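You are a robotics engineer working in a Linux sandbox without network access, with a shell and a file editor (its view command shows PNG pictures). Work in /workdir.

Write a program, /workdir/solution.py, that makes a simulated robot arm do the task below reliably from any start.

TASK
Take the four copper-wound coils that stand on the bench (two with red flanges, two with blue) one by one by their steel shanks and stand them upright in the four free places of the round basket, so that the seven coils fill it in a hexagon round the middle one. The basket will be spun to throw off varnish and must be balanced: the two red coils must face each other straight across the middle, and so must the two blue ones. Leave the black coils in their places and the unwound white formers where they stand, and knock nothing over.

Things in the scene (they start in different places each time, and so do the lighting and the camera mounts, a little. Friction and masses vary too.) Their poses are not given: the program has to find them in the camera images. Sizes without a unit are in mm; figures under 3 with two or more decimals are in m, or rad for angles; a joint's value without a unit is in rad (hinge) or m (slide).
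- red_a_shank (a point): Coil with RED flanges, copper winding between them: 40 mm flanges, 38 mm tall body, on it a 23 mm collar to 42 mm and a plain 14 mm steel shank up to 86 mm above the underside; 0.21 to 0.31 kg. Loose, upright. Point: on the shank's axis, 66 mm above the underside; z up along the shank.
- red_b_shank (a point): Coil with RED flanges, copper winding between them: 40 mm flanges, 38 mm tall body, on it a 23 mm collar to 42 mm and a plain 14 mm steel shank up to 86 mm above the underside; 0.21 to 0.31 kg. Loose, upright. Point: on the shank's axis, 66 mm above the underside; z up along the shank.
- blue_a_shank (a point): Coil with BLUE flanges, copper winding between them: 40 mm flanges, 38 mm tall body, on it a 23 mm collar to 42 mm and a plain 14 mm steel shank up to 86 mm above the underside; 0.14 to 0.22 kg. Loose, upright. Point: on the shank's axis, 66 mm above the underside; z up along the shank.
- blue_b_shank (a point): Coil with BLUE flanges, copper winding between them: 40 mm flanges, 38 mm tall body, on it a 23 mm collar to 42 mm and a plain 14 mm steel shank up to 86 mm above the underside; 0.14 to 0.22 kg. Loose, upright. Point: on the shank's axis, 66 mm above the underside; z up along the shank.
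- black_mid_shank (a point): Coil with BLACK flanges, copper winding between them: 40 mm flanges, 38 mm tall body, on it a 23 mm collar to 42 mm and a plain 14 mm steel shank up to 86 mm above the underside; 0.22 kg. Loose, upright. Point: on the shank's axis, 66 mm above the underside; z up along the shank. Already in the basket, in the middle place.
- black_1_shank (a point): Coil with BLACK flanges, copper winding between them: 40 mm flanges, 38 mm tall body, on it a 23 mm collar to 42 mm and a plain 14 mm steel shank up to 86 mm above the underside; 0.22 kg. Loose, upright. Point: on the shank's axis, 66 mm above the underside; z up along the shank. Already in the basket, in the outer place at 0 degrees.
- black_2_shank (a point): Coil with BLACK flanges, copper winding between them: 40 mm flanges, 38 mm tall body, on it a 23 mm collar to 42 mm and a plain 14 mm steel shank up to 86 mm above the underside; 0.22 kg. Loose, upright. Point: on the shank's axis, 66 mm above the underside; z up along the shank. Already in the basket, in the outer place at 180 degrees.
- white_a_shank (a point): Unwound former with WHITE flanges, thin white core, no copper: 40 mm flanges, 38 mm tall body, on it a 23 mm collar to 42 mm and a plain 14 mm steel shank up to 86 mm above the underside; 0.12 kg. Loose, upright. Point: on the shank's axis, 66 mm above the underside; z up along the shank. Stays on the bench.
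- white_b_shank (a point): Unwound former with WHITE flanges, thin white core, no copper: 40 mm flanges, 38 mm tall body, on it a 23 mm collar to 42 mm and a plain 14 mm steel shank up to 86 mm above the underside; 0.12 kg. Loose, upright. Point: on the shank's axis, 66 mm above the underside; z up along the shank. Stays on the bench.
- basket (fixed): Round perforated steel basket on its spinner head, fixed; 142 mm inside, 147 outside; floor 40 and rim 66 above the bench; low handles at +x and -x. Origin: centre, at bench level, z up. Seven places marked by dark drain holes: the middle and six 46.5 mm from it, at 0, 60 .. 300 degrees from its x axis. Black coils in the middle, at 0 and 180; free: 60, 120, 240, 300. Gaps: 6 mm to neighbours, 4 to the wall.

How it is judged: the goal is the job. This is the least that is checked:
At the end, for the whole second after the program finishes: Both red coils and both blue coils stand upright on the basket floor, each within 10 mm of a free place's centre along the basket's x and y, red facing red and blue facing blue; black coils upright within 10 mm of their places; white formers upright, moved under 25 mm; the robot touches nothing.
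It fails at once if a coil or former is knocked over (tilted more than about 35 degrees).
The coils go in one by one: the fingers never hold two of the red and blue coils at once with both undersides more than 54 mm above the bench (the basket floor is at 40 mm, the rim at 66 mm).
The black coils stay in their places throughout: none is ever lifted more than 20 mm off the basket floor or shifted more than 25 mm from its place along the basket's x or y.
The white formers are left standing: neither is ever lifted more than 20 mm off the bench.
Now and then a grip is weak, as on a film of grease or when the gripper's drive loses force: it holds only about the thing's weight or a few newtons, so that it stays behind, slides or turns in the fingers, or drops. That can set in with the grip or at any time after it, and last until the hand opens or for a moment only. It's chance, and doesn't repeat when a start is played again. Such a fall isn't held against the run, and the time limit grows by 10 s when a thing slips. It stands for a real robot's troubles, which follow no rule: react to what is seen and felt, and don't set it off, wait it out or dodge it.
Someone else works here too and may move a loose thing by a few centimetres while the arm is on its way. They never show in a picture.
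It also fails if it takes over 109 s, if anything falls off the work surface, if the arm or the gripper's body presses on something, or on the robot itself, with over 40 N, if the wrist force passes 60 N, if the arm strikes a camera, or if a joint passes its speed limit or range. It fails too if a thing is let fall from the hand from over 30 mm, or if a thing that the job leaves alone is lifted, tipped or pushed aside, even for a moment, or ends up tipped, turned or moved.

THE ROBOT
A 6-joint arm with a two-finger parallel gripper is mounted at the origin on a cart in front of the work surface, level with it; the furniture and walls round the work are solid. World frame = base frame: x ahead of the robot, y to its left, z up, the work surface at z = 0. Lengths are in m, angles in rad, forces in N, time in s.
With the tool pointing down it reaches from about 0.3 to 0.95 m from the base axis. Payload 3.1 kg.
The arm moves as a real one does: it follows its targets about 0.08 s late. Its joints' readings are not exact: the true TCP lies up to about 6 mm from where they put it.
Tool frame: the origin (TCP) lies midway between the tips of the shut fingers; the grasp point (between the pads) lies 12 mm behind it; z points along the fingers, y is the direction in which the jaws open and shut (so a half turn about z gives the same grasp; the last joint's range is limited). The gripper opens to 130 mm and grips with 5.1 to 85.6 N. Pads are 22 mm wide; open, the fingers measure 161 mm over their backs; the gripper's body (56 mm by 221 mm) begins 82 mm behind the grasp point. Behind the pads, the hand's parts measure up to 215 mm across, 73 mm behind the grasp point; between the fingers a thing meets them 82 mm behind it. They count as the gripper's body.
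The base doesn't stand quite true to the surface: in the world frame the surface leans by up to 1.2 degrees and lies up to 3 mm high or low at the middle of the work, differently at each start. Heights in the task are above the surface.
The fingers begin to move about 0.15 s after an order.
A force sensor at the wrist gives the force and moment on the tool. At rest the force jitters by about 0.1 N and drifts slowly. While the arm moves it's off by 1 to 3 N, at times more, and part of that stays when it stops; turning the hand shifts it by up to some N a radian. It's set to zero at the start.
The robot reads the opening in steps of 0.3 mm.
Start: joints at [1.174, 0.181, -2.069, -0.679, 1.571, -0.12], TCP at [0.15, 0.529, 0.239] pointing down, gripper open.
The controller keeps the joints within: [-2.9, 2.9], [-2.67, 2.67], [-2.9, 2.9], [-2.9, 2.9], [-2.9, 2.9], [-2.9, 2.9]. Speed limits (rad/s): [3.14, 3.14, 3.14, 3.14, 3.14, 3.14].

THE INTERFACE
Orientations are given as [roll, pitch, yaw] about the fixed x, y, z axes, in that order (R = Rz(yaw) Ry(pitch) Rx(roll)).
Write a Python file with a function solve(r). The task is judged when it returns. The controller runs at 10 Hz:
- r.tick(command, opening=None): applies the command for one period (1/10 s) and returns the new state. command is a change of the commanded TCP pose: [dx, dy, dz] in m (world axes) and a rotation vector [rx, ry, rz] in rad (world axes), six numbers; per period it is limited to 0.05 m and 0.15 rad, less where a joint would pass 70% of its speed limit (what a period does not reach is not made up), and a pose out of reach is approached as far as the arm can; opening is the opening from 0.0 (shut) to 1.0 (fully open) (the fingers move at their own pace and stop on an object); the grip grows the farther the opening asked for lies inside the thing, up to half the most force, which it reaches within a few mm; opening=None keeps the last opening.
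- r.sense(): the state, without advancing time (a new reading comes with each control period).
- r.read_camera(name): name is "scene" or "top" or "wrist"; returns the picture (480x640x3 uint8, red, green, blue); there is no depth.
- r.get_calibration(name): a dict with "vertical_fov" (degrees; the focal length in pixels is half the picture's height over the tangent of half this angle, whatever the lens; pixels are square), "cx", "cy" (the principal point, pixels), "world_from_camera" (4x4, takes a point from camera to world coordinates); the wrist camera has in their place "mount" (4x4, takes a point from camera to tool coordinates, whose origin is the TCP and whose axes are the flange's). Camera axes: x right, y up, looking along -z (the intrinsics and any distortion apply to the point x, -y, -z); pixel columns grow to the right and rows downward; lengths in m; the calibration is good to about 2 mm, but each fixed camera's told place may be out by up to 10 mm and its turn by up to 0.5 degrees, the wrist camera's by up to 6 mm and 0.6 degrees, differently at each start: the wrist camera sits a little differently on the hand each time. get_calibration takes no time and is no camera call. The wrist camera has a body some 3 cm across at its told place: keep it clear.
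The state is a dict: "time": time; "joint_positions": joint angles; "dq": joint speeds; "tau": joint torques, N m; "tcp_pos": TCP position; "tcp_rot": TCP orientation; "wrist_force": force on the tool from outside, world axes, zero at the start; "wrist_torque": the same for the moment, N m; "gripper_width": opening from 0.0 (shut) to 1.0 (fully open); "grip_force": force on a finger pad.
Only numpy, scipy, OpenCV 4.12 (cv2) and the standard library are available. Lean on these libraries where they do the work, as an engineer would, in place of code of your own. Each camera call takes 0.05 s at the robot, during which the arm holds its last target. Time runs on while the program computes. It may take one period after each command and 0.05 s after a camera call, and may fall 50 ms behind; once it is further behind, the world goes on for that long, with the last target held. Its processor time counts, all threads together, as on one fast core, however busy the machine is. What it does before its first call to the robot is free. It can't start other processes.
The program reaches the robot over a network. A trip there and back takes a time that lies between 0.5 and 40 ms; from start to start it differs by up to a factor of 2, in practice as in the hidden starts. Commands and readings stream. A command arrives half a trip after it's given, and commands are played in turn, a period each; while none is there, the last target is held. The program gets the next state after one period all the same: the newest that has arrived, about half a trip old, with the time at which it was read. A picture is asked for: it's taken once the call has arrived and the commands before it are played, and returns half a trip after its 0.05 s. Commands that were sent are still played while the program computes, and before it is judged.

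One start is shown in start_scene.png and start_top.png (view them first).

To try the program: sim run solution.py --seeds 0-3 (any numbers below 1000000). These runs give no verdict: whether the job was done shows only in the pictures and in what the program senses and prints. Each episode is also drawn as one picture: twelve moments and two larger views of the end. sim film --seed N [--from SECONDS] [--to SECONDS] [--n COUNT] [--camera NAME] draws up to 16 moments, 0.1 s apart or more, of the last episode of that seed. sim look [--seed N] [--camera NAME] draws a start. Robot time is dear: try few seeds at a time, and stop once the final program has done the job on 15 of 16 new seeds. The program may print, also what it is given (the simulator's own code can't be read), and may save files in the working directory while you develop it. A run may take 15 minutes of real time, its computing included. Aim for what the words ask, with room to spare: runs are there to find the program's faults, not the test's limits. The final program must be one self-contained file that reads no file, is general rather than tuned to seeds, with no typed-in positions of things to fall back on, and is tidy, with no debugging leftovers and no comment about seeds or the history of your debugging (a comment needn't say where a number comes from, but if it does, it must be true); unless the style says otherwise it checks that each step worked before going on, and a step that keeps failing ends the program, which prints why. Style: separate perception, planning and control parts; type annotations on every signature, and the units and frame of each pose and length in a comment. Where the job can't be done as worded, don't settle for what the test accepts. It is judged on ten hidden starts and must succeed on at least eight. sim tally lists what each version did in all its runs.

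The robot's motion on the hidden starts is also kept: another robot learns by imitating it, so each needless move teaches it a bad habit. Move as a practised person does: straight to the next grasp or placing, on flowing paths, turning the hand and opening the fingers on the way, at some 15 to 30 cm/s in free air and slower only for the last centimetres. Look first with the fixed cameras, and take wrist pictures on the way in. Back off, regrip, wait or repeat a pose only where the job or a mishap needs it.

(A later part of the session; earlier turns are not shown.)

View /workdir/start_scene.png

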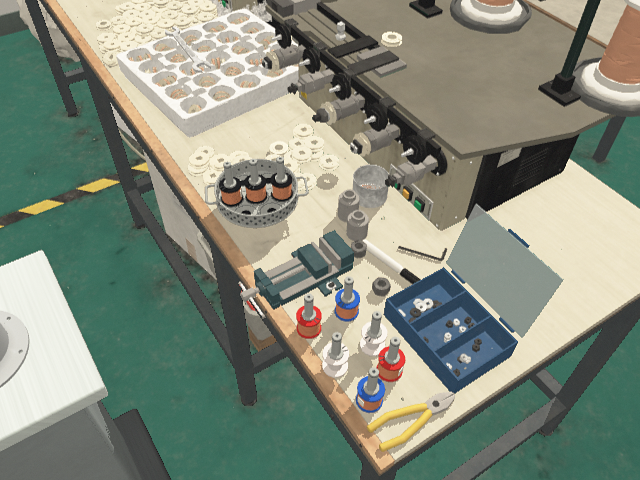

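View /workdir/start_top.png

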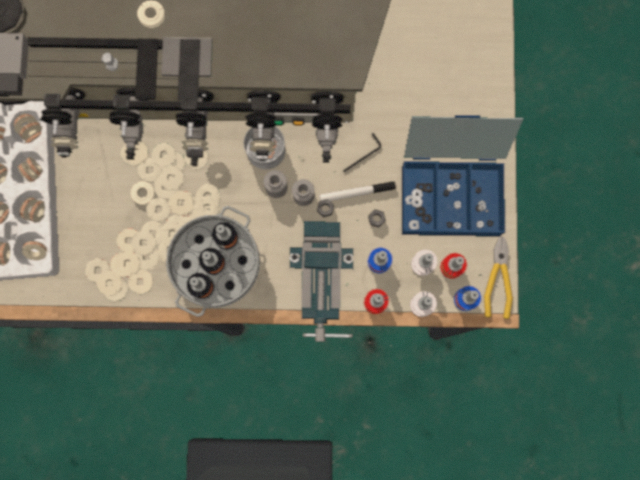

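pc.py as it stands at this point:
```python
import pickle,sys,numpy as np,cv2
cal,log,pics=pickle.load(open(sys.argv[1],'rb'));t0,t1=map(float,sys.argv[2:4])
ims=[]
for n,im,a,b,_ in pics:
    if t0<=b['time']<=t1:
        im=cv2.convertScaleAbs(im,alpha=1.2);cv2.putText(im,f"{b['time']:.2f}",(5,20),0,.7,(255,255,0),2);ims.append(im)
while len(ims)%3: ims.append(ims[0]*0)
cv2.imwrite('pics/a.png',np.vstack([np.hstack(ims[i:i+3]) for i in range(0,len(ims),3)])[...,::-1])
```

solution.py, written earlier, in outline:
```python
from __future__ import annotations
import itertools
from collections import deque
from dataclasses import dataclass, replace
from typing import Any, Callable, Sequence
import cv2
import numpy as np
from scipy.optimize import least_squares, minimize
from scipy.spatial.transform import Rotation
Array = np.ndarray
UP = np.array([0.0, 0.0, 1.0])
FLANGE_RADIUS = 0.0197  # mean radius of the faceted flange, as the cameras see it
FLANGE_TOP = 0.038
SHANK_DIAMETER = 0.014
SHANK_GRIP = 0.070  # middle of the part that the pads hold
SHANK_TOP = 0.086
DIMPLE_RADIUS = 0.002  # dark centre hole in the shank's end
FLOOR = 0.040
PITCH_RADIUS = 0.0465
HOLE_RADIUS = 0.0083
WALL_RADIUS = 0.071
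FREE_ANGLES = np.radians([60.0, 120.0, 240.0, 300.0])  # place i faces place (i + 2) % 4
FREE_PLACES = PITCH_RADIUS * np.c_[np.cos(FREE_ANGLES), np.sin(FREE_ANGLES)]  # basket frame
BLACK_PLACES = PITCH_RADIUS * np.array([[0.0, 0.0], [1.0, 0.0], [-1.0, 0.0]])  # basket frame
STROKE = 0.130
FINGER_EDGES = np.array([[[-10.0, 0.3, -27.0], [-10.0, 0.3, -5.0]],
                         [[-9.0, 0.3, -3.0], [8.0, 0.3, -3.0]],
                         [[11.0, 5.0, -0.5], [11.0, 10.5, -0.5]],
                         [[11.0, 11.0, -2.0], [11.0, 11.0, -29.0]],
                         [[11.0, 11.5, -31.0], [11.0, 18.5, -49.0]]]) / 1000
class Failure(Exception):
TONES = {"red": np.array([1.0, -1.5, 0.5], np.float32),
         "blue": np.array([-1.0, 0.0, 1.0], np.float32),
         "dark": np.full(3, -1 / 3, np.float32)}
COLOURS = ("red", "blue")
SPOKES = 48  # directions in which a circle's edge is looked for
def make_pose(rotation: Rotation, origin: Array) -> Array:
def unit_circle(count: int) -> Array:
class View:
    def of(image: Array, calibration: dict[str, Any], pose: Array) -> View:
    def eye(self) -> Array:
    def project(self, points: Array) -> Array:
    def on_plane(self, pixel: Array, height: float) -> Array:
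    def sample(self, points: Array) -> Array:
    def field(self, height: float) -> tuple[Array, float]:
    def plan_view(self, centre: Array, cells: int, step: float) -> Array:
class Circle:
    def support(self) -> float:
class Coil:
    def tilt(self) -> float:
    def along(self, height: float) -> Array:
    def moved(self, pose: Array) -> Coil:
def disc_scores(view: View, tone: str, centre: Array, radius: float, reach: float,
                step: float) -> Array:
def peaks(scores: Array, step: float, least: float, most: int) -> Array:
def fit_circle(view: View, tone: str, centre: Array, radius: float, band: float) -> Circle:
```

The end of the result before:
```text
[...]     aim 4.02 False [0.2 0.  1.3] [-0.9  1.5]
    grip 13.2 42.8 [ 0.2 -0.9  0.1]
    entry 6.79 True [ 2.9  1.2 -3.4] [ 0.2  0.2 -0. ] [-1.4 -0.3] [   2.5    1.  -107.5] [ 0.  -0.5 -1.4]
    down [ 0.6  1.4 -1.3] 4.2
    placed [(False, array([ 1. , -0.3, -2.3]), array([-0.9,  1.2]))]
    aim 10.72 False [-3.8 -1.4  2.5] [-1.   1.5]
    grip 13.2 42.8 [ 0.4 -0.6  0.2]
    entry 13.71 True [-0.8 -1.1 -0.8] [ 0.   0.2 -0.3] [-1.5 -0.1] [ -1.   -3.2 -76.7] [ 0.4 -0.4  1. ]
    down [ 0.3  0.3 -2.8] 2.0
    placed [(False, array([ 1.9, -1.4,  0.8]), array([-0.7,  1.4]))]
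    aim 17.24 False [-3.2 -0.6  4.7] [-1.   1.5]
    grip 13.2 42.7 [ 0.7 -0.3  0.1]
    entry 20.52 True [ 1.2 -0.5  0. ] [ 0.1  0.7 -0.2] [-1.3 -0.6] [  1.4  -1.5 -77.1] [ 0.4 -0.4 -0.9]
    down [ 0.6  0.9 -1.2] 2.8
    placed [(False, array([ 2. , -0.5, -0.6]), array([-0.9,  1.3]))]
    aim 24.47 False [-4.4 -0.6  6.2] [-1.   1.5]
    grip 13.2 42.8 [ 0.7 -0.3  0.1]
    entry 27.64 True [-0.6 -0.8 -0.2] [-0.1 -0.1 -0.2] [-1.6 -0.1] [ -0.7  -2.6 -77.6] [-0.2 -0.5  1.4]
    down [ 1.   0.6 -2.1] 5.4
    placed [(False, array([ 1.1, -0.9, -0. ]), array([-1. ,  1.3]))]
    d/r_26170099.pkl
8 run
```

```bash
cd /workdir; cat > t7.py <<'E'
from solution import *
import pickle,glob,time,sys
np.set_printoptions(precision=1,suppress=True,linewidth=200)
allo=[]
for f in sys.argv[1:]:
    cal,log,pics=pickle.load(open(f,'rb'));c=cal['wrist']
    M=calibrate_mount(View.of(pics[1][1],c,c['mount']),.13)
    b=Basket.find(View.of(pics[0][1],cal['top'],cal['top']['world_from_camera']))
    vs=[(View.of(im,c,tool_pose(s)@M),s) for n,im,a,s,_ in pics[2:] if n=='wrist' and b.contains(s['tcp_pos'],.02)]
    D={i:[] for i in range(7)};moved=[]
    for k,(v,s) in enumerate(vs):
        b.covariance[2,2]+=.002**2; b.update(v,[])
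        m=b.marks(b.state);m[:4,2]+=SHANK_TOP; m[:4,:2]+=(m[4:,:2].mean(0)-b.centre[:2])
        d=[find_dark_disc(v,p,DIMPLE_RADIUS,.005) for p in m]
        bl=[d[i]-m[i] for i in (4,5,6) if d[i] is not None]
        if len(bl)>=2:
            for i in range(7):
                if d[i] is not None and (i>3 or s['grip_force']<1 or np.linalg.norm(s['tcp_pos'][:2]-m[i,:2])>.02): D[i].append((d[i]-np.mean(bl,0)-b.centre,d[i]-m[i]-np.mean(bl,0)))
    P={i:np.median([x[0] for x in D[i]],0) for i in D if D[i]};O=np.array([np.median([x[1] for x in D[i]],0)[:2] for i in range(4) if D[i]])
    allo+=list(O)
    gaps=[np.linalg.norm((P[i]-P[j])[:2])-.04 for i in P for j in P if i<4<=j]
    print(f,len(P),'min gap to black',round(min(gaps)*1e3,1),'black wander',np.array([np.ptp([x[0][:2] for x in D[i]],axis=0).max() for i in(4,5,6) if D[i]])*1e3,(O*1e3).ravel())
print(np.mean(allo,0)*1e3,np.std(allo,0)*1e3)
E
python3 t7.py d/r_260* d/r_261*; python3 pc.py d/r_26123553.pkl 3 4.5
```

View /workdir/pics/a.png

```text
d/r_26056178.pkl 6 min gap to black 5.4 black wander [0.8 0.2 0.9] [-0.1 -0.6 -0.4 -1.4 -0.3 -0.9]
d/r_26083820.pkl 7 min gap to black 5.8 black wander [0.9 0.7 0.9] [ 1.2 -1.5  1.6 -3.   0.4  0.1  0.7  0.9]
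d/r_26123553.pkl 7 min gap to black 6.0 black wander [0.9 0.9 1.5] [-1.3 -0.4  0.4 -0.5 -0.4  1.2  0.2  2.1]
d/r_26124003.pkl 6 min gap to black 5.7 black wander [0.7 1.  1.2] [ 0.8 -0.7  2.2 -0.8  1.7  0.2]
d/r_26134346.pkl 6 min gap to black 3.7 black wander [0.7 0.7 0.5] [ 0.  -3.1  1.3 -3.8  0.3 -1.9]
d/r_26144704.pkl 7 min gap to black 5.4 black wander [0.6 1.  0.9] [ 0.4 -0.1 -1.1 -0.7  0.4 -2.   0.7  0.8]
d/r_26170099.pkl 6 min gap to black 4.5 black wander [0.6 0.4 0.8] [ 1.5 -0.9  2.3 -0.7  1.   0.6]
d/r_26178072.pkl 6 min gap to black 5.8 black wander [0.6 1.1 0.9] [ 1.1  0.5  0.6  0.1  0.7 -1.3]
[ 0.6 -0.7] [0.9 1.3]
```

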